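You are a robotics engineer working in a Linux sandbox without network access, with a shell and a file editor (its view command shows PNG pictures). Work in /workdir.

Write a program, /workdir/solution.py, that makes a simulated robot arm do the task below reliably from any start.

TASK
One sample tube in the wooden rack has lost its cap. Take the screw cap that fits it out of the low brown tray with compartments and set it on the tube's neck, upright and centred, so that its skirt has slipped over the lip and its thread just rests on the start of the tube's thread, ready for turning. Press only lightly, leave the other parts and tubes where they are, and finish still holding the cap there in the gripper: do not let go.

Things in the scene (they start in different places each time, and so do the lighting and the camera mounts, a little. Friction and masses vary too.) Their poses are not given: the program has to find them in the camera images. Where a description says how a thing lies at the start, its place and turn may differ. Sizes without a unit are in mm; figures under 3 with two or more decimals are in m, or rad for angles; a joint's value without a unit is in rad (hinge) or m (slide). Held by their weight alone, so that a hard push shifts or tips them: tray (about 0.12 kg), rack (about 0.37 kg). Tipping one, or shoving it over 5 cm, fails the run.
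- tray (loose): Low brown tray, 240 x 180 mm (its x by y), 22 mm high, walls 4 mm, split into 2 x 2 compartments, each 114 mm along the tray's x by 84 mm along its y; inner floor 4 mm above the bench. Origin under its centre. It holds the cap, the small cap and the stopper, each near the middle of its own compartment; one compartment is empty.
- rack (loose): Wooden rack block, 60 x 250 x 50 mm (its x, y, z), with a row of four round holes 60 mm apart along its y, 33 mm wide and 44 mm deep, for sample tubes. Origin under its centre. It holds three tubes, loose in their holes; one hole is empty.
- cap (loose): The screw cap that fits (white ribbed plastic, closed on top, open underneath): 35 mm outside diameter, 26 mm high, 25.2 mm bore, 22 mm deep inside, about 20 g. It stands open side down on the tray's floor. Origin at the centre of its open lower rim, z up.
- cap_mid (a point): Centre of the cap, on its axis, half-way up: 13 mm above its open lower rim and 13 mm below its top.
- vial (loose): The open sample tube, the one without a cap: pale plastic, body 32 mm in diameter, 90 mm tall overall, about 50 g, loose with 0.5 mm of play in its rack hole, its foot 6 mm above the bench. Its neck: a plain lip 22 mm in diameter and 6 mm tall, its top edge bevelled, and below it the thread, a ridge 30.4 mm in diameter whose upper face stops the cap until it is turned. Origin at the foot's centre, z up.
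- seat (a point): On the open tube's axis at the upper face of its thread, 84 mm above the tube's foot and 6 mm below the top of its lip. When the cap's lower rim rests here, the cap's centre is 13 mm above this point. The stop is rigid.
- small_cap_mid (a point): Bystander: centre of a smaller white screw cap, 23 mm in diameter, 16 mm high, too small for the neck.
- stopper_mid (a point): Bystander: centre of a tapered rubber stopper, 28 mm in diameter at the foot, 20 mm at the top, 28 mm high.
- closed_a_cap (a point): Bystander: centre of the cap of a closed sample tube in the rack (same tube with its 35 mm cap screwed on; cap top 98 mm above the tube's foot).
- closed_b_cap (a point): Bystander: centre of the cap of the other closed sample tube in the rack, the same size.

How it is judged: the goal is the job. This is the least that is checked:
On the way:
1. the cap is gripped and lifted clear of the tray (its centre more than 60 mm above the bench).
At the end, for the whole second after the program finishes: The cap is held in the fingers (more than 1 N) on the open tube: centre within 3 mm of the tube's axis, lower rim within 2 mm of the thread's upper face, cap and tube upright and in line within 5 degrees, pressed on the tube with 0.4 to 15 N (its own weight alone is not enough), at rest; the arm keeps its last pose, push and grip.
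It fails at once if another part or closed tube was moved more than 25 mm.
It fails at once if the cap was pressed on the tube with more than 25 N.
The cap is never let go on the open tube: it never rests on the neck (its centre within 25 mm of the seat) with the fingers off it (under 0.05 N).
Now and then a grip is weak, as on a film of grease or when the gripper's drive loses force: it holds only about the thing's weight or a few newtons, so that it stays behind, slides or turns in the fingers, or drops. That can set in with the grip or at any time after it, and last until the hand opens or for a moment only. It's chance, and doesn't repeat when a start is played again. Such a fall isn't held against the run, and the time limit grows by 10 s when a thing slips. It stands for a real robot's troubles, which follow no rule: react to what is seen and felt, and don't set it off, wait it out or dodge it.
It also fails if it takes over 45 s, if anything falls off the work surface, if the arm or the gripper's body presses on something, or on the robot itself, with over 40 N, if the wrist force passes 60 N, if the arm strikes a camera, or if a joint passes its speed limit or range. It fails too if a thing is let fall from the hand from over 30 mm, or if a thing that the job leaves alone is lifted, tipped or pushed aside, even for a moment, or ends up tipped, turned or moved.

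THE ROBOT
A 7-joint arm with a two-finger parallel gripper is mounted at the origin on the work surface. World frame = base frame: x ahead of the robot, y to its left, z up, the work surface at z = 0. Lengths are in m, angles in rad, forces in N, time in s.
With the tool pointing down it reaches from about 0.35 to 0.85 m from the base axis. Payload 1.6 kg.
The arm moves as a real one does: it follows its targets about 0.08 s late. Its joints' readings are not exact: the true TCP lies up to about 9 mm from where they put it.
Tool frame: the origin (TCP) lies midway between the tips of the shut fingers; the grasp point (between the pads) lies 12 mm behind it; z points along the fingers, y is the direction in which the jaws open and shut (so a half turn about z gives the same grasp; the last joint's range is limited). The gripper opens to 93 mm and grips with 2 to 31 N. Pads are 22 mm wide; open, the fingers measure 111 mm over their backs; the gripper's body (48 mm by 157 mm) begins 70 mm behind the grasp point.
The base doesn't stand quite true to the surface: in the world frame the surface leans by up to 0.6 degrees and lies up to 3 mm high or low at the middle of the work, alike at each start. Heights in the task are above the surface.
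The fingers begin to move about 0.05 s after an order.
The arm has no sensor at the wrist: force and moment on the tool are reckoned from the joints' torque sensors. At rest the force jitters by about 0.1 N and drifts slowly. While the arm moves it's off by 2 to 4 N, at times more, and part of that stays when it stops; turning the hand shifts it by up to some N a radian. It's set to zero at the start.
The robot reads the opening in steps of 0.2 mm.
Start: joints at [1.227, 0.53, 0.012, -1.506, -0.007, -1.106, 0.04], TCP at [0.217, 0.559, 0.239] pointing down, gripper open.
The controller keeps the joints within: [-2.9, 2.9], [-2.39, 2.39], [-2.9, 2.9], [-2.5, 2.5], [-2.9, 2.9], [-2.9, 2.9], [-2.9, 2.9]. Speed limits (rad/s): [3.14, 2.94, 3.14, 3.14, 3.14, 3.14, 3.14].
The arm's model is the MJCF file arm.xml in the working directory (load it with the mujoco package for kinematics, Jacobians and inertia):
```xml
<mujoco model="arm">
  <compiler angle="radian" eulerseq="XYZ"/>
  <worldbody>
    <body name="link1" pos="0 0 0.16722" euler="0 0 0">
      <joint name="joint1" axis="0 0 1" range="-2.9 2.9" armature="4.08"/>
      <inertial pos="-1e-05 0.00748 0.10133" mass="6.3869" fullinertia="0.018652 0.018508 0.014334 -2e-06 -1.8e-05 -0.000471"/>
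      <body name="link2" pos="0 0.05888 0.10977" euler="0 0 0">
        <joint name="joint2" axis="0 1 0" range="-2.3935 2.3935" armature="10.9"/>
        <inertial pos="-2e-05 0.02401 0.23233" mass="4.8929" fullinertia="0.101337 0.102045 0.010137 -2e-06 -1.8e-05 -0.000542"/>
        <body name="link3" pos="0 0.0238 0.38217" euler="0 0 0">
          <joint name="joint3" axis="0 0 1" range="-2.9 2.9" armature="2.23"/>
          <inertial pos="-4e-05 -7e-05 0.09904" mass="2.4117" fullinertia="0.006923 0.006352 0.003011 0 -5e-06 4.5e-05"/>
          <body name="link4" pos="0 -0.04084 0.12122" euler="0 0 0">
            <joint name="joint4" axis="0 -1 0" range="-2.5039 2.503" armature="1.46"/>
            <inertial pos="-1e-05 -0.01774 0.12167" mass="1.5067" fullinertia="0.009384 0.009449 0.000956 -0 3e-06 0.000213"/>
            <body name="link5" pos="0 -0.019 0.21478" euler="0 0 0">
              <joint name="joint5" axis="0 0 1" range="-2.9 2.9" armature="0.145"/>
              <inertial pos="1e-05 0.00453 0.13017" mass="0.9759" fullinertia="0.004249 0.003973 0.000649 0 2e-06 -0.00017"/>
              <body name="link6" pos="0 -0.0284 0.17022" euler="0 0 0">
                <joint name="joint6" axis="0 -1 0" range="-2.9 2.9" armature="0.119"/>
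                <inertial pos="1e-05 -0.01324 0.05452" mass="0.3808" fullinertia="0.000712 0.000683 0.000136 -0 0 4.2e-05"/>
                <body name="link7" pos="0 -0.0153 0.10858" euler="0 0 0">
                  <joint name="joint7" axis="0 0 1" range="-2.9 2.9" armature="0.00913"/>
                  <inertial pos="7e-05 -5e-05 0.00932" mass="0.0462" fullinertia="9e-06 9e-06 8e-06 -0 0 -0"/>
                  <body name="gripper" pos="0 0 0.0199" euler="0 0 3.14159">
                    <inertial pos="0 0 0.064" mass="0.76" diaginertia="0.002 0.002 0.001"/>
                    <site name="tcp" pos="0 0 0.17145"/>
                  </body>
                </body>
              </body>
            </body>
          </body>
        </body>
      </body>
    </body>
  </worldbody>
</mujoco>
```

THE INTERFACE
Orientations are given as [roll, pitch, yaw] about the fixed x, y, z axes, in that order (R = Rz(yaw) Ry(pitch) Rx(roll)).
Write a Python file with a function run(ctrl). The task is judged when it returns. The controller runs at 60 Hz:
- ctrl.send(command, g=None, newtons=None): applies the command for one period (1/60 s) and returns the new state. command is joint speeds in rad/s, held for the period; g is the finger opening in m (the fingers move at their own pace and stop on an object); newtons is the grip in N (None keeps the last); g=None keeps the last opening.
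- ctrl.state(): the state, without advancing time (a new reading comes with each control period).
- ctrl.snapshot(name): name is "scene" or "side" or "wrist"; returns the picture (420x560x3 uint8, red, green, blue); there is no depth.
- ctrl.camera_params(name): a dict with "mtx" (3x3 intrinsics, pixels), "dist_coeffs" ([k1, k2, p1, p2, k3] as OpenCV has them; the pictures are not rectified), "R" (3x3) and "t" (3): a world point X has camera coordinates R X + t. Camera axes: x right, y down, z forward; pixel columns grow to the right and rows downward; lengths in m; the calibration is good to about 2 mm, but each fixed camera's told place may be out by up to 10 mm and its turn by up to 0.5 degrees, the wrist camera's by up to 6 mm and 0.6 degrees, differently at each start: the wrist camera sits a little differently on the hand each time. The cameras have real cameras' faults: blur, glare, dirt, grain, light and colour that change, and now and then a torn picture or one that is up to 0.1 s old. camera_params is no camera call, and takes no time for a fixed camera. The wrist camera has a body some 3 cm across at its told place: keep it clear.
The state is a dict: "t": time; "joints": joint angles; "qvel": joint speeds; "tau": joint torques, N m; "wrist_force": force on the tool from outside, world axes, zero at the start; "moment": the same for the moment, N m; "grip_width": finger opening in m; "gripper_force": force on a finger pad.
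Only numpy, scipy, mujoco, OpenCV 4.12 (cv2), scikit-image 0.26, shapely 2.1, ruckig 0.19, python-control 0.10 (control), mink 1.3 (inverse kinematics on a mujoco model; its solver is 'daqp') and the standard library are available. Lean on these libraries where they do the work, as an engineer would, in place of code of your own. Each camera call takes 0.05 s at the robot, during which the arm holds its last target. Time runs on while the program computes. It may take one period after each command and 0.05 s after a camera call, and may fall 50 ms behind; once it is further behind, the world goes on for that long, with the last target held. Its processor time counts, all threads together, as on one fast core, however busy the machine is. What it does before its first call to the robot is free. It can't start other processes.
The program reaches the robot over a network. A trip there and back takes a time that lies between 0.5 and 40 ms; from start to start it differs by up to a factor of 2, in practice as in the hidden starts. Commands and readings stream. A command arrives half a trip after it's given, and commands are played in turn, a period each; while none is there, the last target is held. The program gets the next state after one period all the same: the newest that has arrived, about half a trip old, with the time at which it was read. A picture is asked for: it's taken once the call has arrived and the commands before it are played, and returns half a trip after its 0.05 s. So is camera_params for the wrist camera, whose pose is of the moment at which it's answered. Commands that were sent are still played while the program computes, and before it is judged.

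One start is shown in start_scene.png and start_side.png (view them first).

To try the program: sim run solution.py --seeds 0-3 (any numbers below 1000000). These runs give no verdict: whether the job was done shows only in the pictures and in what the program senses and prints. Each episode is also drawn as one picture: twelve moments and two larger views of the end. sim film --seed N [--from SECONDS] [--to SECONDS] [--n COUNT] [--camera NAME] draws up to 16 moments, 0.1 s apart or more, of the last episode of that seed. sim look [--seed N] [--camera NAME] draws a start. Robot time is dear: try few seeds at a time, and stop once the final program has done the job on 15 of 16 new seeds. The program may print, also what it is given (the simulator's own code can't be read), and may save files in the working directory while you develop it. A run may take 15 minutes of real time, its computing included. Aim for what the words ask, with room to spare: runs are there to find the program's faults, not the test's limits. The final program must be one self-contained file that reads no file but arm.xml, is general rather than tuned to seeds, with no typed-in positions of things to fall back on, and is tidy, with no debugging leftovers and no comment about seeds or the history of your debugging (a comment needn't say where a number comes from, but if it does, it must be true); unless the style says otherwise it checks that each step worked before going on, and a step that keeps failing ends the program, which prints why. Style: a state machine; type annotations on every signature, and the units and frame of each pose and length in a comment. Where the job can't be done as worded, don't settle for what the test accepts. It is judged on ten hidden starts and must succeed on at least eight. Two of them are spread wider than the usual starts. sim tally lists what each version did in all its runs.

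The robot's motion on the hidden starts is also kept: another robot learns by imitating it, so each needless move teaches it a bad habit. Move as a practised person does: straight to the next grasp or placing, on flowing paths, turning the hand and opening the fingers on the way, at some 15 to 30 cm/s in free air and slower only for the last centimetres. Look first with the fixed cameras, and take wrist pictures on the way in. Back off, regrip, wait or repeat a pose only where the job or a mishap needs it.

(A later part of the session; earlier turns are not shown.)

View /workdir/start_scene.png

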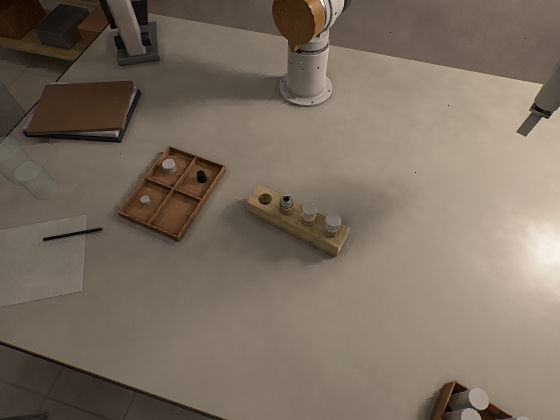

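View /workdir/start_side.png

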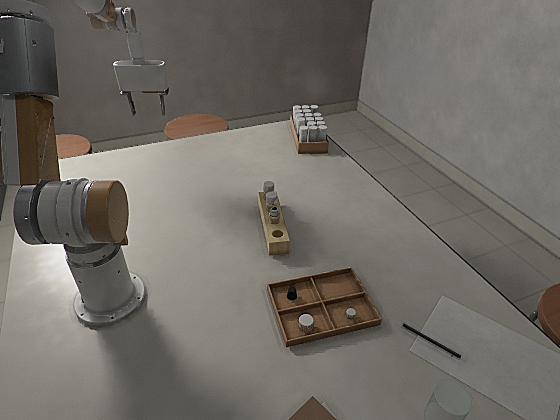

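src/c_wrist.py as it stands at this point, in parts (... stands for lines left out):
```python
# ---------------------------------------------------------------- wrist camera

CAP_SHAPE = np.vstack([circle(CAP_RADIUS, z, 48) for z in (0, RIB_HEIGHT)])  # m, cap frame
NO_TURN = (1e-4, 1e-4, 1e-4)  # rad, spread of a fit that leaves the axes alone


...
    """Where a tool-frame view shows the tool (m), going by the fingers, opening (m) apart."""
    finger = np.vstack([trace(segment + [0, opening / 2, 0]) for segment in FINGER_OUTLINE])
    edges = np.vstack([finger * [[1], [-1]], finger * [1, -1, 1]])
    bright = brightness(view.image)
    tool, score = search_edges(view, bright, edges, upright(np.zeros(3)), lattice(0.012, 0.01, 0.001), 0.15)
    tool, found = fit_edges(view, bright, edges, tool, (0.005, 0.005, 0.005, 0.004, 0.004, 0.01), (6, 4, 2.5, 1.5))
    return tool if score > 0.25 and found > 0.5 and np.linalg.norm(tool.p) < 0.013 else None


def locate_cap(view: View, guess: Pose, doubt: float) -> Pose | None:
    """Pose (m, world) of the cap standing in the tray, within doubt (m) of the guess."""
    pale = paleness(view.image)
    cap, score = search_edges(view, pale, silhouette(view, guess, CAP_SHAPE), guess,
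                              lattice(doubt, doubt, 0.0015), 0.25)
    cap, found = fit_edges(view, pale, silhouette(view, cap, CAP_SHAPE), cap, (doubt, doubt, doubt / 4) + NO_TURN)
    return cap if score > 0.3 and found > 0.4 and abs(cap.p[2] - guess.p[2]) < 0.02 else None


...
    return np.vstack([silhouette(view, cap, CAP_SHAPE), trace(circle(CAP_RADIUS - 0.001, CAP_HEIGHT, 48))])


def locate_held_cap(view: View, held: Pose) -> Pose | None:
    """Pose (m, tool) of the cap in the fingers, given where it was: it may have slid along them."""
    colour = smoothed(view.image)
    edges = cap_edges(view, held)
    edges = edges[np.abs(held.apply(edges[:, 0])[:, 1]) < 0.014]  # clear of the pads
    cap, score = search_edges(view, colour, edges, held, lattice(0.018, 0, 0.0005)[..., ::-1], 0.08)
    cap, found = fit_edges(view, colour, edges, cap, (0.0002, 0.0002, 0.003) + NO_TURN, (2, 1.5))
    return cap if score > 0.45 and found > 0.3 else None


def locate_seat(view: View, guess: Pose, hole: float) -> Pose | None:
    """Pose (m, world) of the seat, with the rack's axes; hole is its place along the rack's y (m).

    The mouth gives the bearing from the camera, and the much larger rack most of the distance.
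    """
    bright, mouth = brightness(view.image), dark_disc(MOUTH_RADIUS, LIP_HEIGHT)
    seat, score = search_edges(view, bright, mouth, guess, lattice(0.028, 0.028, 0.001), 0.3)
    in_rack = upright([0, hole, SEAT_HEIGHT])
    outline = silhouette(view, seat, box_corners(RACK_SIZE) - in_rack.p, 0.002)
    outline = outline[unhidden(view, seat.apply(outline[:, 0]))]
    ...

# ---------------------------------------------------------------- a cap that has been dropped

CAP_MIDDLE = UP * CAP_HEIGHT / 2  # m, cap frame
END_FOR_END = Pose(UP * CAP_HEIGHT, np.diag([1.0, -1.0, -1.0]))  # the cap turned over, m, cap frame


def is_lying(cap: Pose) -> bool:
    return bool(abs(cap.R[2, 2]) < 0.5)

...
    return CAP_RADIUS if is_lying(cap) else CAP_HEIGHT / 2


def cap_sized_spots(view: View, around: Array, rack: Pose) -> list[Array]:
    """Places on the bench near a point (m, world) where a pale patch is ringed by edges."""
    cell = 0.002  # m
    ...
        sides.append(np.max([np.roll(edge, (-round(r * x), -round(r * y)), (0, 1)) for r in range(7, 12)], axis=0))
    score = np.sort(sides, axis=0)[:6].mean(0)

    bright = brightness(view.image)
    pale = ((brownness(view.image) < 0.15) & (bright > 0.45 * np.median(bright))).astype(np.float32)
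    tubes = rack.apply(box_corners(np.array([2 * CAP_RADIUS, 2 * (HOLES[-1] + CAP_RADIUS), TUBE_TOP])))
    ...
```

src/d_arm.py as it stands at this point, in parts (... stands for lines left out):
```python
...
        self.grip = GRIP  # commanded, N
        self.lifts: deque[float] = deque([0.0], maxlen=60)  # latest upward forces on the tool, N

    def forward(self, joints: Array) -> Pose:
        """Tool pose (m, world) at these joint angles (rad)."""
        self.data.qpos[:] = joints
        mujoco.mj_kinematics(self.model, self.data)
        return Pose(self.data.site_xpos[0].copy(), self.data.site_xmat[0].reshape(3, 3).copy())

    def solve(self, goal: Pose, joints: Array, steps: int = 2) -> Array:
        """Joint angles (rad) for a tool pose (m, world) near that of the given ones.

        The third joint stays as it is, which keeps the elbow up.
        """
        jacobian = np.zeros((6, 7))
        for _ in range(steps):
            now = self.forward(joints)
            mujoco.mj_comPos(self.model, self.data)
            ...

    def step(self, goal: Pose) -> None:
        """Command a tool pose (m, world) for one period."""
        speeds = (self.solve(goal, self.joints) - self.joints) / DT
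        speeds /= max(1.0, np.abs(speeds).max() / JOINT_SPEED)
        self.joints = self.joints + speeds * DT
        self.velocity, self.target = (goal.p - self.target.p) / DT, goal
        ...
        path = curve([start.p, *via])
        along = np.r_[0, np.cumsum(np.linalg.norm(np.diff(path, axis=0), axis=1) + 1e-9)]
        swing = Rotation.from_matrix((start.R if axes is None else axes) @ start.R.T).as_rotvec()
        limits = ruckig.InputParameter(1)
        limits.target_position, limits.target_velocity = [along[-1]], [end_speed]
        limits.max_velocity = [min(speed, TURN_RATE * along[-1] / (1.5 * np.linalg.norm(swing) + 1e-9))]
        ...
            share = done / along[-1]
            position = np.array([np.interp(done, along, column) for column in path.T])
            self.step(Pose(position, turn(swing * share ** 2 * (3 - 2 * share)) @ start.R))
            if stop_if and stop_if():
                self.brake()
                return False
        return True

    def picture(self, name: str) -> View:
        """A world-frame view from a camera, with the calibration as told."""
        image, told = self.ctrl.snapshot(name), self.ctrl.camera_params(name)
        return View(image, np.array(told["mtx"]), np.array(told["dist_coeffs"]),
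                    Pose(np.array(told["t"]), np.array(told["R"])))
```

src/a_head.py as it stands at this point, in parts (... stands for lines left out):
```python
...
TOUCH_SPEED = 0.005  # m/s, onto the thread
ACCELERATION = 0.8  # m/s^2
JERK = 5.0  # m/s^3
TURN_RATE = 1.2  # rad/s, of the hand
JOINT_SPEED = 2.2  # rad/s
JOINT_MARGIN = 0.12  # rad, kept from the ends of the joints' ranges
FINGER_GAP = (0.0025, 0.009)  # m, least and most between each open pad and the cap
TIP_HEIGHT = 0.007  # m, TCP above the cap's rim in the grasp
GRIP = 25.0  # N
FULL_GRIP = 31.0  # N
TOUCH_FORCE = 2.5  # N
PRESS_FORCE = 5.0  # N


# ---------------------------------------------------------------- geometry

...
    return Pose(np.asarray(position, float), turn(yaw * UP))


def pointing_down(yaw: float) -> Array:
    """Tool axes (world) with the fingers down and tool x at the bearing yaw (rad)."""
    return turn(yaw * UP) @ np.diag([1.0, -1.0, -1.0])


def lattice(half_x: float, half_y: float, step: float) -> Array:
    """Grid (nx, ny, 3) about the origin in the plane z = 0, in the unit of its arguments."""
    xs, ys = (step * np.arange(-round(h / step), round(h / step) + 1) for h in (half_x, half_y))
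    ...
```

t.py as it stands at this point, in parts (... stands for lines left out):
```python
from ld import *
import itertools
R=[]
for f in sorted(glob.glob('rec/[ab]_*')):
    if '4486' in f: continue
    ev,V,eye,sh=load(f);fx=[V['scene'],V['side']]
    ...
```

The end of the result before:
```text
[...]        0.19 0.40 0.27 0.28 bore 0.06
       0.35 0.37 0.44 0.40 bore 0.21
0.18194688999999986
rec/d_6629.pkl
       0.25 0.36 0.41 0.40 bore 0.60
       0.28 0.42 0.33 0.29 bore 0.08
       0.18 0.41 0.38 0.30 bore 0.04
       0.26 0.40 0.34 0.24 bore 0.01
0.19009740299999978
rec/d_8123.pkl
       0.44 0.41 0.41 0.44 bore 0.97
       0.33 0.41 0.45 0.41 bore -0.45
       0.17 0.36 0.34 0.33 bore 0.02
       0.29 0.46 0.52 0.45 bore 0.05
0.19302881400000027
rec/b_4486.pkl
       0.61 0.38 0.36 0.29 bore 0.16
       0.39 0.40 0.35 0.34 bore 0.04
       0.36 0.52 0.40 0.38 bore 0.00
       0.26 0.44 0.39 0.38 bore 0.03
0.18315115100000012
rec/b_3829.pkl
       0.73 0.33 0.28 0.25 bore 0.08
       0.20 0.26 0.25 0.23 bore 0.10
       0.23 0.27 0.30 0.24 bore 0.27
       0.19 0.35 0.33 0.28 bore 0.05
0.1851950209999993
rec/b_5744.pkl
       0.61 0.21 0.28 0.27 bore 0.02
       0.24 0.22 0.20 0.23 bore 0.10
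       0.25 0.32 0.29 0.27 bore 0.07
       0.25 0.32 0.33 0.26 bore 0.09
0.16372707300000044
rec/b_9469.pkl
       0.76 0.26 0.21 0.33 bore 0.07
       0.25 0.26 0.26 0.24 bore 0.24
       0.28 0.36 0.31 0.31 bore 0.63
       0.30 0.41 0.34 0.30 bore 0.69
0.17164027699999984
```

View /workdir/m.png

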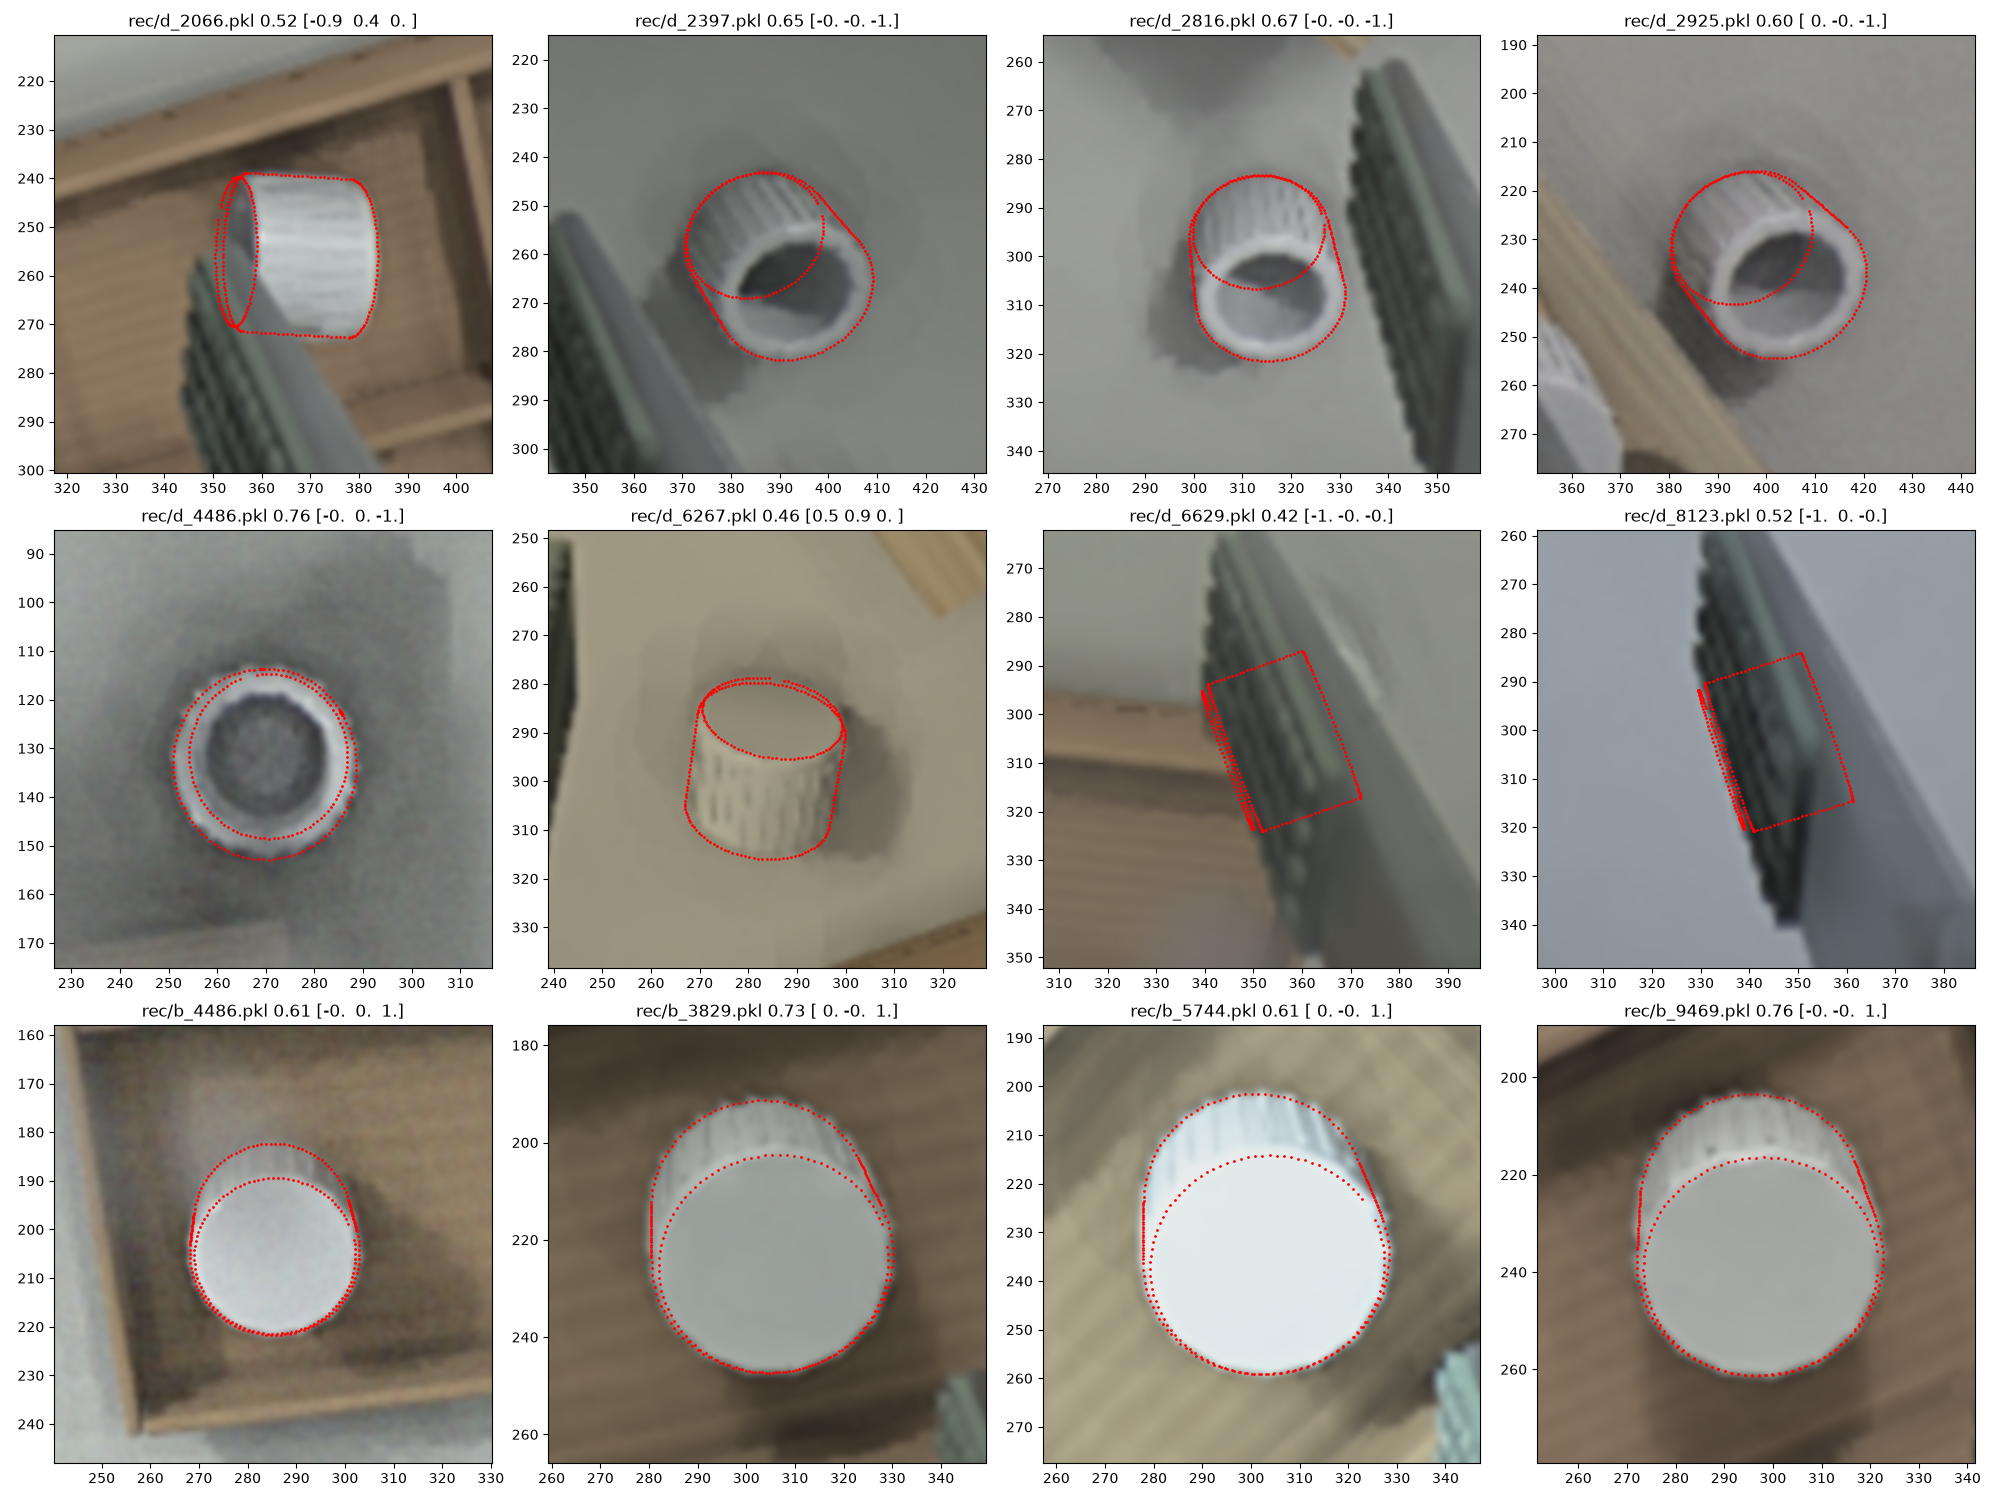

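```bash
cd /workdir; cat > ed.py <<'E'
def sub(f,*pairs):
    s=open(f).read()
    for a,b in pairs:
        assert a in s,a
        s=s.replace(a,b)
    open(f,'w').write(s)
def between(f,a,b,new):
    s=open(f).read();i=s.index(a);j=s.index(b,i) if b else len(s)
    open(f,'w').write(s[:i]+new+s[j:])
E
python - <<'E'
from ed import *
f='src/c_wrist.py'
sub(f,('''CAP_MIDDLE = UP * CAP_HEIGHT / 2  # m, cap frame
''',''),('''NO_TURN = (''','''CAP_MIDDLE = UP * CAP_HEIGHT / 2  # m, cap frame
NO_TURN = ('''))
between(f,'def locate_held_cap','def locate_seat','''def locate_held_cap(view: View, held: Pose) -> Pose | None:
    """Pose (m, tool) of the cap in the fingers, given where it was: it may have slid or tipped."""
    colour = smoothed(view.image)
    edges = cap_edges(view, held)
    edges = edges[np.abs(held.apply(edges[:, 0])[:, 1]) < 0.014]  # clear of the pads
    edges[:, 0] -= CAP_MIDDLE
    slides = lattice(0.018, 0, 0.0005)[..., ::-1]
    trials = []
    for tip in np.radians(np.arange(-24, 25, 6)):
        middle = Pose(held.apply(CAP_MIDDLE), turn([0, tip, 0]) @ held.R)
        middle, score = search_edges(view, colour, edges, middle, slides, 0.08)
        trials.append((middle, score - 0.05 * (tip != 0)))
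    middle, score = max(trials, key=lambda trial: trial[1])
    middle, found = fit_edges(view, colour, edges, middle, (0.0002, 0.0002, 0.003, 1e-4, 0.02, 1e-4), (2, 1.5))
    return middle @ upright(-CAP_MIDDLE) if score > 0.45 and found > 0.3 else None


''')
between(f,'def cap_sized_spots',None,'''def could_be_cap(view: View, rack: Pose) -> Array:
    """Mask of the pixels that are neither brown, nor dark, nor the tubes in the rack (m, world)."""
    bright = brightness(view.image)
    mask = ((brownness(view.image) < 0.17) & (bright > 0.4 * np.median(bright))).astype(np.float32)
    for y in HOLES:
        tube = np.vstack([circle(CAP_RADIUS, z, 12) for z in (RACK_SIZE[2], TUBE_TOP)]) + [0, y, 0]
        cv2.fillConvexPoly(mask, cv2.convexHull(view.project(rack.apply(tube)).astype(np.int32)), 0)
    return mask


def cap_sized_spots(view: View, mask: Array, around: Array, doubt: float) -> list[Array]:
    """Places within doubt (m) of a point (m, world) where a patch of the mask is ringed by edges."""
    cell, rim = 0.002, 12  # m, and cells
    points = around + lattice(doubt + rim * cell, doubt + rim * cell, cell)
    pixels = view.project(points + CAP_RADIUS * UP)
    slopes = np.gradient(np.log(sample(smoothed(view.image), pixels)), axis=(0, 1))
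    sides = []
    for x, y, _ in circle(1, 0, 12):
        edge = np.tanh(rise(x * slopes[0], -y * slopes[1]) / 0.04)
        sides.append(np.max([np.roll(edge, (-round(r * x), -round(r * y)), (0, 1)) for r in range(7, rim)], axis=0))
    score = np.sort(sides, axis=0)[:6].mean(0)
    score *= cv2.blur(sample(mask, pixels) * unhidden(view, points + CAP_RADIUS * UP), (rim, rim)) ** 2
    score, points = score[rim:-rim, rim:-rim].copy(), points[rim:-rim, rim:-rim]
    spots = []
    while len(spots) < 3 and score.max() > 0.2:
        i, j = np.unravel_index(score.argmax(), score.shape)
        spots.append(points[i, j])
        cv2.circle(score, (int(j), int(i)), rim, 0, -1)
    return spots


def match_dropped_cap(view: View, mask: Array, spot: Array) -> tuple[Pose, float]:
    """Best pose (m, world) of a cap resting any way up near a spot on its support, and its score."""
    colour, bright, eye = smoothed(view.image), brightness(view.image), view.to_camera.inverse().p
    on_side = turn([0, np.pi / 2, 0])
    trials = []
    for axes in [np.eye(3)] + [turn(yaw * UP) @ on_side for yaw in np.arange(0, np.pi, np.pi / 12)]:
        cap = Pose(spot + half_height(axes) * UP - axes @ CAP_MIDDLE, axes)
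        if cap.inverse().apply(eye)[2] < CAP_HEIGHT / 2:
            cap = cap @ END_FOR_END  # top towards the camera, unless the bore shows there
        trials.append(search_edges(view, colour, cap_edges(view, cap), cap, lattice(0.01, 0.01, 0.001), 0.12))
    fits = []
    for cap, _ in trials[:1] + sorted(trials[1:], key=lambda trial: -trial[1])[:3]:
        edges = cap_edges(view, cap)
        cap, found = fit_edges(view, colour, edges, cap, (0.003, 0.003, 0.001, 1e-4, 1e-4, 0.15), (2.5, 2, 2))
        inside = view.project(cap.apply(0.8 * edges[:, 0] + 0.2 * CAP_MIDDLE))
        score = found * search_edges(view, colour, edges, cap, np.zeros(3), 0.12)[1]
        score *= sample(mask, inside[None]).mean()
        bore = search_edges(view, bright, dark_disc(BORE_RADIUS, CAP_HEIGHT), cap, lattice(1e-3, 1e-3, 1e-3), 0.12)[1]
        fits.append((cap @ END_FOR_END, score * (0.5 + bore)) if bore > 0.5 else (cap, score))
    return max(fits, key=lambda fit: fit[1])


def locate_dropped_cap(view: View, around: Array, doubt: float, tray: Pose, rack: Pose) -> Pose | None:
    """Pose of the cap resting on the bench or in the tray within doubt of a point (all m, world)."""
    mask = could_be_cap(view, rack)
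    found, best = None, 0.3
    for spot in cap_sized_spots(view, mask, np.r_[around[:2], tray.p[2]], doubt):
        in_tray = np.all(np.abs(tray.inverse().apply(spot)[:2]) < TRAY_SIZE[:2] / 2)
        cap, score = match_dropped_cap(view, mask, spot + in_tray * TRAY_FLOOR * UP)
        if score > best:
            found, best = cap, score
    return found


''')
between(f,'def is_lying','def could_be_cap','''def is_lying(axes: Array) -> bool:
    """Whether a cap with these axes (world) is on its side."""
    return bool(abs(axes[2, 2]) < 0.5)


def half_height(axes: Array) -> float:
    """Height (m) above its support of the centre of a resting cap with these axes (world)."""
    return CAP_RADIUS if is_lying(axes) else CAP_HEIGHT / 2


''')
sub(f,('''    bright = brightness(view.image)
    mask = ((brownness(view.image) < 0.17) &''','''    bright, warm = brightness(view.image), warmth(view.image)
    mask = ((warm < np.percentile(warm, 25) + 0.2) &'''))
sub('src/d_arm.py',('''        speeds = (self.solve(goal, self.joints) - self.joints) / DT
''','''        low, high = self.model.jnt_range.T
        speeds = (np.clip(self.solve(goal, self.joints), low + JOINT_MARGIN, high - JOINT_MARGIN) - self.joints) / DT
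'''),("joints: Array, steps: int = 2)","joints: Array)"),("range(steps)","range(2)"))
sub('src/a_head.py',("FINGER_GAP =","YAW_RANGE = 2.65  # rad, of tool x either side of the arm's bearing, set by the last joint\nQUARTER_TURN = (-0.68, np.pi / 2 - 0.68)  # rad, pitches about tool -y; less on the side that lowers the camera\nFINGER_GAP ="),
("PRESS_FORCE = 5.0  # N\n","PRESS_FORCE = 5.0  # N\nATTEMPTS = 4  # failures of one step that end the job\n"),
("def lattice(",'''def bearing(vector: Array, near: float = 0.0) -> float:
    """Direction (rad) of a world vector seen from above, within half a turn of near."""
    return float(near + (np.arctan2(vector[1], vector[0]) - near + np.pi) % (2 * np.pi) - np.pi)


def lattice('''),('''def pointing_down(yaw: float) -> Array:
    """Tool axes (world) with the fingers down and tool x at the bearing yaw (rad)."""
    return turn(yaw * UP) @ np.diag([1.0, -1.0, -1.0])''','''def pointing_down(yaw: float, pitch: float = 0.0) -> Array:
    """Tool axes (world): fingers down, tool x at the bearing yaw, then pitched about tool -y (rad)."""
    return turn(yaw * UP) @ np.diag([1.0, -1.0, -1.0]) @ turn([0, pitch, 0])'''))
sub('src/a_head.py',("tool -y","tool y"))
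E
cat > src/e_task.py <<'E'
# ---------------------------------------------------------------- the job

class State(Enum):
    SURVEY = auto()
    APPROACH = auto()
    GRASP = auto()
    CARRY = auto()
    AIM = auto()
    LOWER = auto()
    PRESS = auto()
    CHECK = auto()
    DONE = auto()
    # Only after a mishap:
    BACK_OFF = auto()
    PUT_DOWN = auto()
    FIND_CAP = auto()
    APPROACH_DROPPED = auto()
    TURN_OVER = auto()


class StepFailed(Exception):
    """A step did not work; the job goes on from the given state."""

    def __init__(self, reason: str, resume: State) -> None:
        super().__init__(reason)
        self.resume = resume


def footprint(pose: Pose, half_x: float, half_y: float, x: float = 0.0, y: float = 0.0) -> shapely.Polygon:
    """Plan view (m, world) of a rectangle centred at x, y in a frame (m)."""
    corners = [[x + i * half_x, y + j * half_y, 0] for i, j in ((-1, -1), (1, -1), (1, 1), (-1, 1))]
    return shapely.Polygon(pose.apply(corners)[:, :2])


class Job:
    """The state machine: each state is the method of its name and returns the next state."""

    eye: View  # the wrist camera, viewing the tool frame
    tray: Pose  # m, world
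    rack: Pose  # m, world
    seat: Pose  # m, world, with the rack's axes
    hole: float  # m, the open tube's place along the rack's y
    cap: Pose  # m, world, where the cap was last known to be
    pick: Pose  # m, world, the cap where it was last picked up
    held: Pose  # m, tool, the cap in the fingers
    width: float  # m, of the cap along the jaws
    free_lift: float  # N, reading of the upward force with the cap in the air

    def __init__(self, ctrl: Any) -> None:
        self.arm = Arm(ctrl)
        self.failures: Counter[State] = Counter()
        self.dropped = False  # the cap no longer stands where the survey saw it
        self.slips = 0  # times the cap has moved in the present grip
        self.misses = 0  # times the cap has come to rest on top of the lip

    def run(self) -> None:
        state = State.SURVEY
        while state is not State.DONE:
            try:
                state = getattr(self, state.name.lower())()
            except StepFailed as failure:
                self.failures[state] += 1
                print(f"{self.arm.state['t']:.1f} s, {state.name}: {failure}")
                if self.failures[state] >= ATTEMPTS:
                    print(f"Giving up: {state.name} keeps failing.")
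                    return
                state = failure.resume

    # ---- sensing

    def measure(self, locate: Callable[[View], Pose | None], tolerance: float,
                expected: Pose | None = None) -> Pose | None:
        """Take wrist pictures until one agrees within tolerance (m) with another or with expected.

        This weeds out torn and old pictures. locate is given tool-frame views.
        """
        seen = [expected] if expected else []
        for count in range(6):
            self.eye = replace(self.eye, image=self.arm.snapshot("wrist"))
            if pose := locate(self.eye):
                if any(np.linalg.norm(pose.p - other.p) < tolerance for other in seen):
                    return pose
                seen.append(pose)
            elif count >= 2 and not seen:
                break
        return None

    def in_world(self, view: View) -> View:
        """A tool-frame view just taken, as a view of the world frame."""
        return replace(view, to_camera=view.to_camera @ self.arm.tool().inverse())

    def look_for_dropped_cap(self, around: Array, doubt: float) -> Pose | None:
        """Pose of the cap, any way up, within doubt of a point (all m, world)."""
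        self.arm.hold(0.15)
        return self.measure(
            lambda view: locate_dropped_cap(self.in_world(view), around, doubt, self.tray, self.rack), 0.003)

    def cap_lost(self) -> bool:
        """Whether the fingers have shut on nothing; until they have, keeps track of the cap."""
        if self.arm.state["grip_width"] < self.width - 0.005:
            return True
        self.cap = self.arm.tool() @ self.held
        return False

    def grip_weak(self) -> bool:
        return self.arm.state["gripper_force"] < GRIP / 3

    def cap_moved(self) -> bool:
        """Whether the latest wrist picture shows the cap slid or tipped in the fingers; notes its new pose."""
        def unmoved(held: Pose | None) -> bool:
            return bool(held and abs((held.p - self.held.p)[2]) < 0.002
                        and np.linalg.norm((held.R - self.held.R)[:, 2]) < np.radians(4))

        if unmoved(locate_held_cap(self.eye, self.held)):
            return False
        held = self.measure(lambda view: locate_held_cap(view, self.held), 0.0015)
        if unmoved(held):
            return False
        self.held = held or self.held
        self.slips += 1
        return True

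    def rim_offset(self) -> Array:
        """From the seat to the centre of the held cap's rim (m, world)."""
        return self.arm.tool().apply(self.held.p) - self.seat.p

    # ---- planning

    def yaw(self) -> float:
        """Bearing of tool x (rad), counted the way the last joint has turned."""
        return bearing(self.arm.target.R[:, 0], bearing(self.arm.target.p))

    def viewpoint(self) -> Pose:
        """Tool pose (m, world) just short of the tube, from which the cap hides none of its neck."""
        reach = bearing(self.seat.p)
        axes = pointing_down(np.clip(self.yaw(), reach - YAW_RANGE, reach + YAW_RANGE))
        return Pose(self.seat.p + 0.038 * UP - 0.024 * axes[:, 0] - axes @ self.held.p, axes)

    def arc(self, goal: Array, drop: float = 0.0) -> list[Array]:
        """Control points (m, world) of the lowest arc to the goal that clears the tray and the tubes.

        It comes in from about drop (m) above the goal.
        """
        start = self.arm.target.p
        if np.linalg.norm((goal - start)[:2]) < 0.02:
            return [goal]
        out, into = np.r_[start[:2], max(start[2], 0.08)], goal + drop * UP
        for height in np.arange(0.08, 0.26, 0.01):
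            via = [out] if out[2] > start[2] else []
            via += [np.maximum(out + share * (into - out), [-np.inf, -np.inf, height]) for share in (0.2, 0.8)]
            via += [goal + 0.7 * drop * UP, goal] if drop else [goal]
            path = self.rack.inverse().apply(curve([start, *via]))
            over_rack = np.all(np.abs(path[:, :2]) < RACK_SIZE[:2] / 2 + 0.045, axis=1)
            safe = min([TUBE_TOP + 0.035] + [path[i, 2] for i in (0, -1) if over_rack[i] and path[i, 2] > TUBE_TOP])
            if np.all(path[over_rack, 2] > safe - 0.001):
                return via
        # One end lies low beside the rack: straight up, across, and straight down.
        ends = [np.r_[point[:2], TUBE_TOP + rise_by] for point, rise_by in
                ((start, 0.02), (start, 0.05), (goal, 0.05), (goal, 0.02))]
        return ends[2 * int(start[2] > TUBE_TOP + 0.02):4 - 2 * int(goal[2] > TUBE_TOP + 0.02)] + [goal]

    def plan_grasp(self) -> tuple[Pose, float, float]:
        """The grasp that clears walls and tubes with the least turn of the hand.

        Returns the tool pose (m, world), the cap's width along the jaws and the room to spare (m).
        """
        half_x, half_y = (TRAY_SIZE[:2] - TRAY_WALL) / 2
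        tubes = footprint(self.rack, CAP_RADIUS, HOLES[-1] + CAP_RADIUS)
        low = shapely.union_all([footprint(self.tray, TRAY_WALL / 2, half_y, x=k * half_x) for k in (-1, 0, 1)]
                                + [footprint(self.tray, half_x, TRAY_WALL / 2, y=k * half_y) for k in (-1, 0, 1)]
                                + [footprint(self.rack, *RACK_SIZE[:2] / 2)])
        tcp = self.cap.apply(CAP_MIDDLE) + (TIP_HEIGHT - half_height(self.cap.R)) * UP
        now = self.yaw()
        if is_lying(self.cap.R):
            options = [(bearing(self.cap.R[:, 2], now) + k * np.pi / 2, CAP_HEIGHT if k % 2 else 2 * CAP_RADIUS)
                       for k in range(-3, 4)]
        else:
            options = [(now + change, 2 * CAP_RADIUS) for change in np.linspace(-2.4, 2.4, 49)]
        grasps = []
        for yaw, width in options:
            if abs(yaw - bearing(tcp)) <= YAW_RANGE and abs(yaw - now) < 3.1:
                hand = upright(tcp, yaw)
                room = min(footprint(hand, 0.011, width / 2 + 0.008).distance(low),
                           footprint(hand, 0.024, 0.079).distance(tubes))
                cost = abs(yaw - now) - 400 * min(room, 0.011) + 2.5 * (width == CAP_HEIGHT) + 10 * (room == 0)
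                grasps.append((cost, Pose(tcp, pointing_down(yaw)), width, room))
        return min(grasps, key=lambda grasp: grasp[0])[1:]

    def free_place(self) -> tuple[Array, float]:
        """A place on the bench (m, world) with room to pitch the hand, and the yaw (rad) for it.

        The jaws lie along the arm there, so that pitching keeps the wrist away from its singularity.
        """
        side = np.copysign(np.pi / 2, self.yaw() - bearing(self.arm.target.p))
        tray, rack = footprint(self.tray, *TRAY_SIZE[:2] / 2), footprint(self.rack, *RACK_SIZE[:2] / 2)
        middle = np.r_[(self.tray.p + self.rack.p)[:2] / 2, self.tray.p[2]]

        def cost(place: Array) -> float:
            hand = upright(place, bearing(place) + side)
            overlap = (footprint(hand, 0.11, 0.09).intersection(tray).area
                       + footprint(hand, 0.21, 0.1).intersection(rack).area)
            return float(np.linalg.norm(place - middle)) + 1e3 * overlap

        places = middle + lattice(0.24, 0.24, 0.03).reshape(-1, 3)
        best = min((place for place in places if 0.38 < np.linalg.norm(place) < 0.7), key=cost)
        return best, bearing(best) + side

    # ---- actions shared by the states

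    def close_hand(self) -> None:
        """Grip the cap, and once more if the grip feels weak."""
        arm, opening = self.arm, self.arm.opening
        for _ in range(2):
            arm.opening, arm.grip, self.slips = 0.0, GRIP, 0
            for _ in range(30):
                arm.hold(DT)
                if not self.grip_weak():
                    break
            arm.hold(0.05)
            if abs(arm.state["grip_width"] - self.width) < 0.004 and not self.grip_weak():
                return
            arm.opening = opening
            arm.hold(0.25)
        raise StepFailed("the fingers get no firm hold of the cap", State.FIND_CAP)

    def set_down(self) -> None:
        """Feel the last millimetres down to the cap's support, and open the hand."""
        arm, free = self.arm, self.arm.lift(0.3)
        for _ in range(round(0.008 / LIP_SPEED / DT)):
            if arm.lift(0.03) - free > TOUCH_FORCE:
                break
            arm.drift(-LIP_SPEED * UP)
        if self.cap_lost():
            raise StepFailed("the cap slipped out of the fingers", State.FIND_CAP)
        arm.opening = self.width + 2 * np.clip(self.plan_grasp()[2] / 2, *FINGER_GAP)
        arm.hold(0.25)

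    # ---- states

    def survey(self) -> State:
        """Find the cap and the open tube with the fixed cameras; calibrate the wrist camera."""
        arm = self.arm
        views = [arm.picture("scene"), arm.picture("side")]
        if self.failures[State.SURVEY] % 2:
            views.reverse()
        in_tray, in_rack = find_in_box(views, TRAY_SIZE, cap_spots), find_in_box(views, RACK_SIZE, seat_spots)
        if not in_tray or not in_rack:
            raise StepFailed("no open tube seen in a rack" if in_tray else "no cap seen in a tray", State.SURVEY)
        (self.tray, cap), (self.rack, seat) = in_tray, in_rack
        self.cap, self.seat = upright(cap), Pose(seat, self.rack.R)
        self.hole = min(HOLES, key=lambda y: abs(y - self.rack.inverse().apply(seat)[1]))

        told = arm.picture("wrist")
        self.eye = replace(told, to_camera=told.to_camera @ arm.tool())
        opening = arm.state["grip_width"]
        fingers = self.measure(lambda view: locate_fingers(view, opening), 0.001, locate_fingers(self.eye, opening))
        if not fingers:
            raise StepFailed("the wrist camera does not show the fingers", State.SURVEY)
        self.eye = replace(self.eye, to_camera=self.eye.to_camera @ fingers)
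        return State.APPROACH

    def approach(self) -> State:
        """Swing in above the cap in the tray and place it exactly with the wrist camera."""
        arm = self.arm
        grasp, width, _ = self.plan_grasp()
        arm.opening = width + 2 * FINGER_GAP[1]
        arm.move(self.arc(grasp.p + 0.05 * UP, 0.045), FREE_SPEED, grasp.R)
        arm.hold(0.05)
        cap = self.measure(lambda view: locate_cap(self.in_world(view), self.cap, 0.028), 0.002)
        if not cap:
            raise StepFailed("the cap does not stand under the hand", State.FIND_CAP)
        if not self.failures.keys() - {State.SURVEY}:  # untouched so far: the tray shares the cap's offset
            self.tray = Pose(self.tray.p + cap.p - self.cap.p, self.tray.R)
        self.cap = cap
        return State.GRASP

    def grasp(self) -> State:
        """Lower the fingers round the cap, close them, and see how it sits in them."""
        arm = self.arm
        grasp, self.width, room = self.plan_grasp()
        if room == 0:
            raise StepFailed("there is no room for the fingers beside the cap", State.APPROACH_DROPPED)
        arm.opening = self.width + 2 * np.clip(room / 2, *FINGER_GAP)
        above, free = (arm.target.p - grasp.p) * UP, arm.lift(0.1)
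        speed = NEAR_SPEED if room > 0.007 else NEAR_SPEED / 4
        if not arm.move([grasp.p + 0.8 * above, grasp.p + 0.55 * above, grasp.p + 0.3 * above, grasp.p], speed,
                        grasp.R, stop_if=lambda: arm.lift(0.03) - free > 8):
            raise StepFailed("the fingers met something on the way down", State.FIND_CAP)
        self.close_hand()
        cap = self.cap
        if not self.dropped:
            cap = self.measure(lambda view: locate_cap(self.in_world(view), self.cap, 0.003), 0.003, cap) or cap
        self.pick, self.held = cap, arm.tool().inverse() @ cap
        if self.dropped:  # the jaws have centred it
            self.held = Pose(self.held.p - self.held.apply(CAP_MIDDLE) * [0, 1, 0], self.held.R)
        return State.CARRY if cap.R[2, 2] > 0.5 else State.TURN_OVER

    def carry(self) -> State:
        """Lift the cap out and bring it to just short of the open tube."""
        goal = self.viewpoint()
        if self.arm.move(self.arc(goal.p), FREE_SPEED, goal.R, stop_if=lambda: self.cap_lost() or self.grip_weak()):
            return State.AIM
        last_held = self.cap
        self.arm.hold(0.1)
        if not self.cap_lost():
            raise StepFailed("the grip slackened", State.PUT_DOWN if self.grip_weak() else State.CARRY)
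        if not self.dropped and np.linalg.norm(last_held.p - self.pick.p) < 0.035:
            self.cap = self.pick
            raise StepFailed("the cap stayed behind", State.APPROACH)
        raise StepFailed("the cap slipped out of the fingers", State.FIND_CAP)

    def aim(self) -> State:
        """Place the seat exactly with the wrist camera, and see that the cap has not moved."""
        self.arm.hold(0.1)
        seat = self.measure(lambda view: locate_seat(self.in_world(view), self.seat, self.hole), 0.0012)
        if self.cap_lost():
            raise StepFailed("the cap slipped out of the fingers", State.FIND_CAP)
        if self.cap_moved() or self.grip_weak():
            raise StepFailed("the cap is not firm in the fingers", State.PUT_DOWN)
        if not seat:
            raise StepFailed("the open tube's mouth is not in sight", State.AIM)
        self.rack = Pose(self.rack.p + seat.p - self.seat.p, self.rack.R)
        self.seat = seat
        return State.LOWER

    def lower(self) -> State:
        """Curve in over the neck and feel the way down until the cap touches."""
        arm = self.arm
        nudge = (0.0, 0.0018, -0.0018)[self.misses % 3] * arm.target.R[:, 0]  # m, the camera's least sure direction
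        goal, free = self.seat.p + nudge - arm.target.R @ self.held.p, arm.lift(0.1)
        if not arm.move([goal + 0.028 * UP, goal + 0.02 * UP, goal + 0.0105 * UP], 0.8 * NEAR_SPEED,
                        end_speed=LIP_SPEED, stop_if=lambda: self.grip_weak() or arm.lift(0.03) - free > 7):
            raise StepFailed("the cap touched early or the grip slackened", State.BACK_OFF)
        self.free_lift = arm.lift(0.6)
        for tick in range(300):
            offset = self.rim_offset() - nudge
            if self.cap_lost() or offset[2] < -0.004 or arm.lift(0.03) - self.free_lift > TOUCH_FORCE:
                break
            centring = -3.0 * offset[:2] * (tick > 5)  # m/s, once the arm has caught up with its target
            arm.drift(np.r_[centring, -np.interp(offset[2], [0.003, 0.005], [TOUCH_SPEED, LIP_SPEED])])
        return State.PRESS

    def press(self) -> State:
        """Bring the push to a light, steady force, unless the hand sinks on past the thread."""
        arm, steady = self.arm, 0
        for _ in range(240):
            excess = arm.lift(0.05) - self.free_lift - PRESS_FORCE
            steady = steady + 1 if -0.5 < excess < 3.5 else 0
            if steady * DT > 0.3 or self.cap_lost() or self.rim_offset()[2] < -0.0045:
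                break
            arm.drift(UP * (0.0 if steady else np.clip(0.001 * excess, -TOUCH_SPEED, 0.002)))
        return State.CHECK

    def check(self) -> State:
        """See that the cap is down on the thread, not on top of the lip, and held upright and pressed."""
        arm = self.arm
        self.eye = replace(self.eye, image=arm.snapshot("wrist"))
        if self.cap_lost():
            raise StepFailed("the cap slipped out of the fingers", State.FIND_CAP)
        if self.cap_moved():
            arm.grip = FULL_GRIP
        arm.hold(0.05)
        offset, push = self.rim_offset(), arm.lift(0.05) - self.free_lift
        lean = np.degrees(np.linalg.norm((arm.tool() @ self.held).R[:2, 2]))
        report = (f"rim {1e3 * offset[2]:+.1f} mm from the thread, {1e3 * np.hypot(*offset[:2]):.1f} mm off the "
                  f"axis, pressed with {push:.1f} N, gripped with {arm.state['gripper_force']:.0f} N")
        if self.grip_weak() or self.slips > 1 or lean > 4:
            raise StepFailed(f"the cap is not firm in the fingers: {report}", State.BACK_OFF)
        if abs(offset[2]) > 0.6 * LIP_HEIGHT:
            self.misses += 1
            raise StepFailed(f"the cap is not on the thread: {report}", State.BACK_OFF)
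        if not 0.6 * PRESS_FORCE < push < 2 * PRESS_FORCE:
            raise StepFailed(f"the push does not hold: {report}", State.PRESS)
        print(f"The cap is on the tube: {report}.")
        return State.DONE

    def back_off(self) -> State:
        """Lift the cap straight off the neck, but never draw the fingers off a cap that stays on it."""
        arm, loose = self.arm, self.slips or self.grip_weak()
        if loose and not self.cap_lost() and self.rim_offset()[2] < LIP_HEIGHT + 0.002:
            arm.move([arm.target.p + 0.005 * UP], NEAR_SPEED)
            arm.hold(0.15)
            self.eye = replace(self.eye, image=arm.snapshot("wrist"))
            if self.cap_moved():
                self.slips = 0
                raise StepFailed("the cap does not come up with the fingers", State.PRESS)
        start, goal = arm.target.p, self.viewpoint().p
        arm.move([start + 0.6 * (goal - start) * UP, start + (goal - start) * UP, goal], NEAR_SPEED)
        return State.PUT_DOWN if loose else State.AIM

    def put_down(self) -> State:
        """Stand the cap where it was picked up, to take a fresh grip."""
        goal = Pose(self.pick.p - self.pick_axes @ self.held.p, self.pick_axes)
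        tcp = np.r_[goal.p[:2], max(goal.p[2], self.pick.p[2] + 0.003) + 0.006]
        if not self.arm.move(self.arc(tcp, 0.08), FREE_SPEED, goal.R, stop_if=self.cap_lost, end_speed=LIP_SPEED):
            raise StepFailed("the cap slipped out of the fingers", State.FIND_CAP)
        self.set_down()
        self.cap = self.pick
        return State.APPROACH_DROPPED if self.dropped else State.APPROACH

    def find_cap(self) -> State:
        """Look down on where the cap was last; each further try looks at the bench next to that."""
        arm = self.arm
        axes = pointing_down(self.yaw())
        ahead, aside = ((0, 0), (-0.17, 0), (0.17, 0), (0, 0.12))[self.failures[State.FIND_CAP]]  # m, tool
        around = self.cap.p * [1, 1, 0] + axes @ [ahead, aside, 0]
        goal = around - 0.06 * axes[:, 0]
        goal *= np.clip(np.linalg.norm(goal), 0.36, 0.75) / np.linalg.norm(goal)
        arm.opening = max(arm.opening, 2 * (CAP_RADIUS + FINGER_GAP[0]))
        rise_first = [np.r_[arm.target.p[:2], z] for z in (0.12, 0.17) if z > arm.target.p[2]]
        arm.move([*rise_first, goal + 0.21 * UP], FREE_SPEED, axes)
        cap = self.look_for_dropped_cap(around, 0.22)
        if not cap:
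            raise StepFailed("the cap is not in sight", State.FIND_CAP)
        self.cap = cap
        return State.APPROACH_DROPPED

    def approach_dropped(self) -> State:
        """Come in above a cap that may rest any way up, and take a close look at it."""
        grasp, width, _ = self.plan_grasp()
        self.arm.opening = max(self.arm.opening, width + 2 * FINGER_GAP[0])
        to_tubes = footprint(self.rack, CAP_RADIUS, HOLES[-1] + CAP_RADIUS).distance(shapely.Point(grasp.p[:2]))
        self.arm.move(self.arc(grasp.p + (0.13 if to_tubes < 0.06 else 0.1) * UP), FREE_SPEED, grasp.R)
        cap = self.look_for_dropped_cap(grasp.p, 0.04)
        if not cap:
            raise StepFailed("the cap is not under the hand", State.FIND_CAP)
        self.cap, self.dropped = cap, True
        if np.linalg.norm(self.plan_grasp()[0].R[:, 0] - grasp.R[:, 0]) > 0.5:
            raise StepFailed("the cap lies otherwise than it seemed", State.APPROACH_DROPPED)
        return State.GRASP

    def turn_over(self) -> State:
        """Take the cap to a free place and stand it open side down, a quarter turn per grip."""
        arm = self.arm
        place, yaw = self.free_place()

        def put(axes: Array, path: Callable[[Array], list[Array]]) -> None:
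            middle = place + (half_height(axes @ self.held.R) + 0.006) * UP
            if not arm.move(path(middle - axes @ self.held.apply(CAP_MIDDLE)), FREE_SPEED, axes, self.cap_lost):
                raise StepFailed("the cap slipped out of the fingers", State.FIND_CAP)
            self.set_down()

        def hop(goal: Array) -> list[Array]:
            return [arm.target.p + 0.02 * UP, goal + 0.02 * UP, goal]

        put(pointing_down(yaw), lambda goal: self.arc(goal, 0.08))
        if self.width > CAP_HEIGHT:  # held across its round side
            first, last = QUARTER_TURN if self.held.R[0, 2] > 0 else QUARTER_TURN[::-1]
            for _ in range(1 if is_lying(self.cap.R) else 2):
                free = arm.lift(0.05)
                if not arm.move(hop(self.cap.apply(CAP_MIDDLE)), FREE_SPEED, pointing_down(yaw, first),
                                stop_if=lambda: arm.lift(0.03) - free > 12):
                    raise StepFailed("the hand met something", State.FIND_CAP)
                self.close_hand()
                self.held = arm.tool().inverse() @ self.cap
                put(pointing_down(yaw, last), hop)
        return State.APPROACH_DROPPED


def run(ctrl: Any) -> None:
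    cv2.setNumThreads(1)
    Job(ctrl).run()
E
python - <<'E'
from ed import *
sub('src/e_task.py',("    held: Pose  # m, tool","    pick_axes: Array  # the tool's axes (world) there\n    held: Pose  # m, tool"),
("self.pick, self.held = cap, arm","self.pick, self.pick_axes, self.held = cap, grasp.R, arm"))
# time a move by its length and its turn together
between('src/d_arm.py',"        limits = ruckig.InputParameter(1)","            if stop_if and",'''        length = max(along[-1], 1.5 * np.linalg.norm(swing) * speed / TURN_RATE)  # m, stretched by a large turn
        limits = ruckig.InputParameter(1)
        limits.target_position, limits.target_velocity = [length], [end_speed]
        limits.max_velocity, limits.max_acceleration, limits.max_jerk = [speed], [ACCELERATION], [JERK]
        timing = ruckig.Trajectory(1)
        ruckig.Ruckig(1).calculate(limits, timing)
        for t in np.linspace(0, timing.duration, int(timing.duration / DT) + 2)[1:]:
            share = timing.at_time(t)[0][0] / length
            position = np.array([np.interp(share * along[-1], along, column) for column in path.T])
            self.step(Pose(position, turn(swing * share ** 2 * (3 - 2 * share)) @ start.R))
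''')
sub('src/d_arm.py',("    def picture(",'''    def snapshot(self, name: str) -> Array:
        """A picture from a camera; also renews the readings."""
        image = self.ctrl.snapshot(name)
        self.state = self.ctrl.state()
        return image

    def picture('''),("= self.ctrl.snapshot(name), self","= self.snapshot(name), self"))
sub('src/a_head.py',("TURN_RATE = 1.2","TURN_RATE = 1.4"))
# a standing cap in the tray must show a closed top
sub('src/c_wrist.py',("    return cap if score > 0.3 and found > 0.4 and abs(cap.p[2] - guess.p[2]) < 0.02 else None","""    bore = search_edges(view, pale, dark_disc(BORE_RADIUS, CAP_HEIGHT), cap, lattice(1e-3, 1e-3, 1e-3), 0.12)[1]
    return cap if score > 0.3 and found > 0.4 and bore < 0.6 and abs(cap.p[2] - guess.p[2]) < 0.02 else None"""),("cap standing in the tray, within","cap standing top up in the tray, within"))
open('src/y_trace.py','a').write('''
def _w2(name):
    f = getattr(Job, name)
    def g(s): print('  %.1f' % s.arm.state['t'], name.upper()); return f(s)
    setattr(Job, name, g)
for _n in ('back_off', 'put_down', 'find_cap', 'approach_dropped', 'turn_over'): _w2(_n)
_md = match_dropped_cap
def match_dropped_cap(*a):
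    r = _md(*a); print('     match', r[0].apply(CAP_MIDDLE) * 1e3, r[0].R[:, 2], '%.2f' % r[1]); return r
''')
E
sh mk.sh e src/y_trace.py src/x_drop.py
cat > t.py <<'E'
from ld import *
print('camera z at pitches',[ (pointing_down(0,p)@[.085,0,-.151])*1e3 for p in QUARTER_TURN])
print('lying +x ->',pointing_down(0,QUARTER_TURN[1])@pointing_down(0,QUARTER_TURN[0]).T@[1,0,0])
for f in sorted(glob.glob('rec/[ab]_*')):
    if '4486' in f: continue
    ev,V,eye,sh=load(f);fx=[V['scene'],V['side']]
    tray,c0=find_in_box(fx,TRAY_SIZE,cap_spots);rack,s0=find_in_box(fx,RACK_SIZE,seat_spots)
    I=(0,2,4,5) if 'a_' in f else (2,3,5,6);far,hand,aim,end=[sh[i] for i in I]
    c=locate_cap(hand[0],locate_cap(far[0],upright(c0),.028),.003);h=hand[1].inverse()@c
    s=locate_seat(aim[0],Pose(s0,rack.R),min(HOLES,key=lambda h:abs(h-rack.inverse().apply(s0)[1])));t=time.process_time()
    H=[locate_held_cap(replace(eye,image=x[0].image),h) for x in sh[I[1]:]]
    print(f,(end[1].apply(h.p)-s.p)*1e3,'slide',np.array([(x.p-h.p)[2]*1e3 for x in H]),'tip',np.array([(x.R-h.R)[0,2]*57 for x in H]),'%.3f'%((time.process_time()-t)/len(H)))
E
python t.py
```

```text
camera z at pitches [array([161.,   0.,  64.]), array([-64.,   0., 161.])]
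lying +x -> [0. 0. 1.]
rec/a_5397.pkl [-0.3 -1.3  0.6] slide [0.5 0.4 0.4 0.8] tip [0.7 0.7 0.8 0.7] 0.007
rec/a_6652.pkl [ 0.  -1.5 -0.3] slide [0.2 0.4 0.5 0.5] tip [0.5 0.5 0.5 0.4] 0.007
rec/a_9831.pkl [ 0.  -2.4 -3.5] slide [0.3 0.2 0.2 0. ] tip [ 5.2 -0.2 -0.2 -0.4] 0.007
rec/b_3778.pkl [-0.5 -1.6 -1. ] slide [0.2 0.7 0.6 0.4 0.3] tip [ 0.1 -0.5 -0.5 -0.6 -0.6] 0.007
rec/b_3829.pkl [-0.5 -0.9  0.2] slide [0.4 0.4 0.4 0.5 0.5] tip [ 0.7 -0.1 -0.  -0.  -0.1] 0.007
rec/b_5313.pkl [-0.3 -1.6 -1. ] slide [0.2 0.7 0.7 0.3 0.3] tip [ 0.2 -0.3 -0.3 -0.4 -0.4] 0.007
rec/b_5744.pkl [-0.3 -1.2 -0.8] slide [ 0.4 -0.  -0.   0.1  0.1] tip [1.4 0.4 0.3 0.3 0.4] 0.007
rec/b_9469.pkl [ 0.1 -2.9  0.4] slide [0.2 0.7 0.7 0.4 0.4] tip [ 0.3 -0.1 -0.3 -0.5 -0.5] 0.007
```

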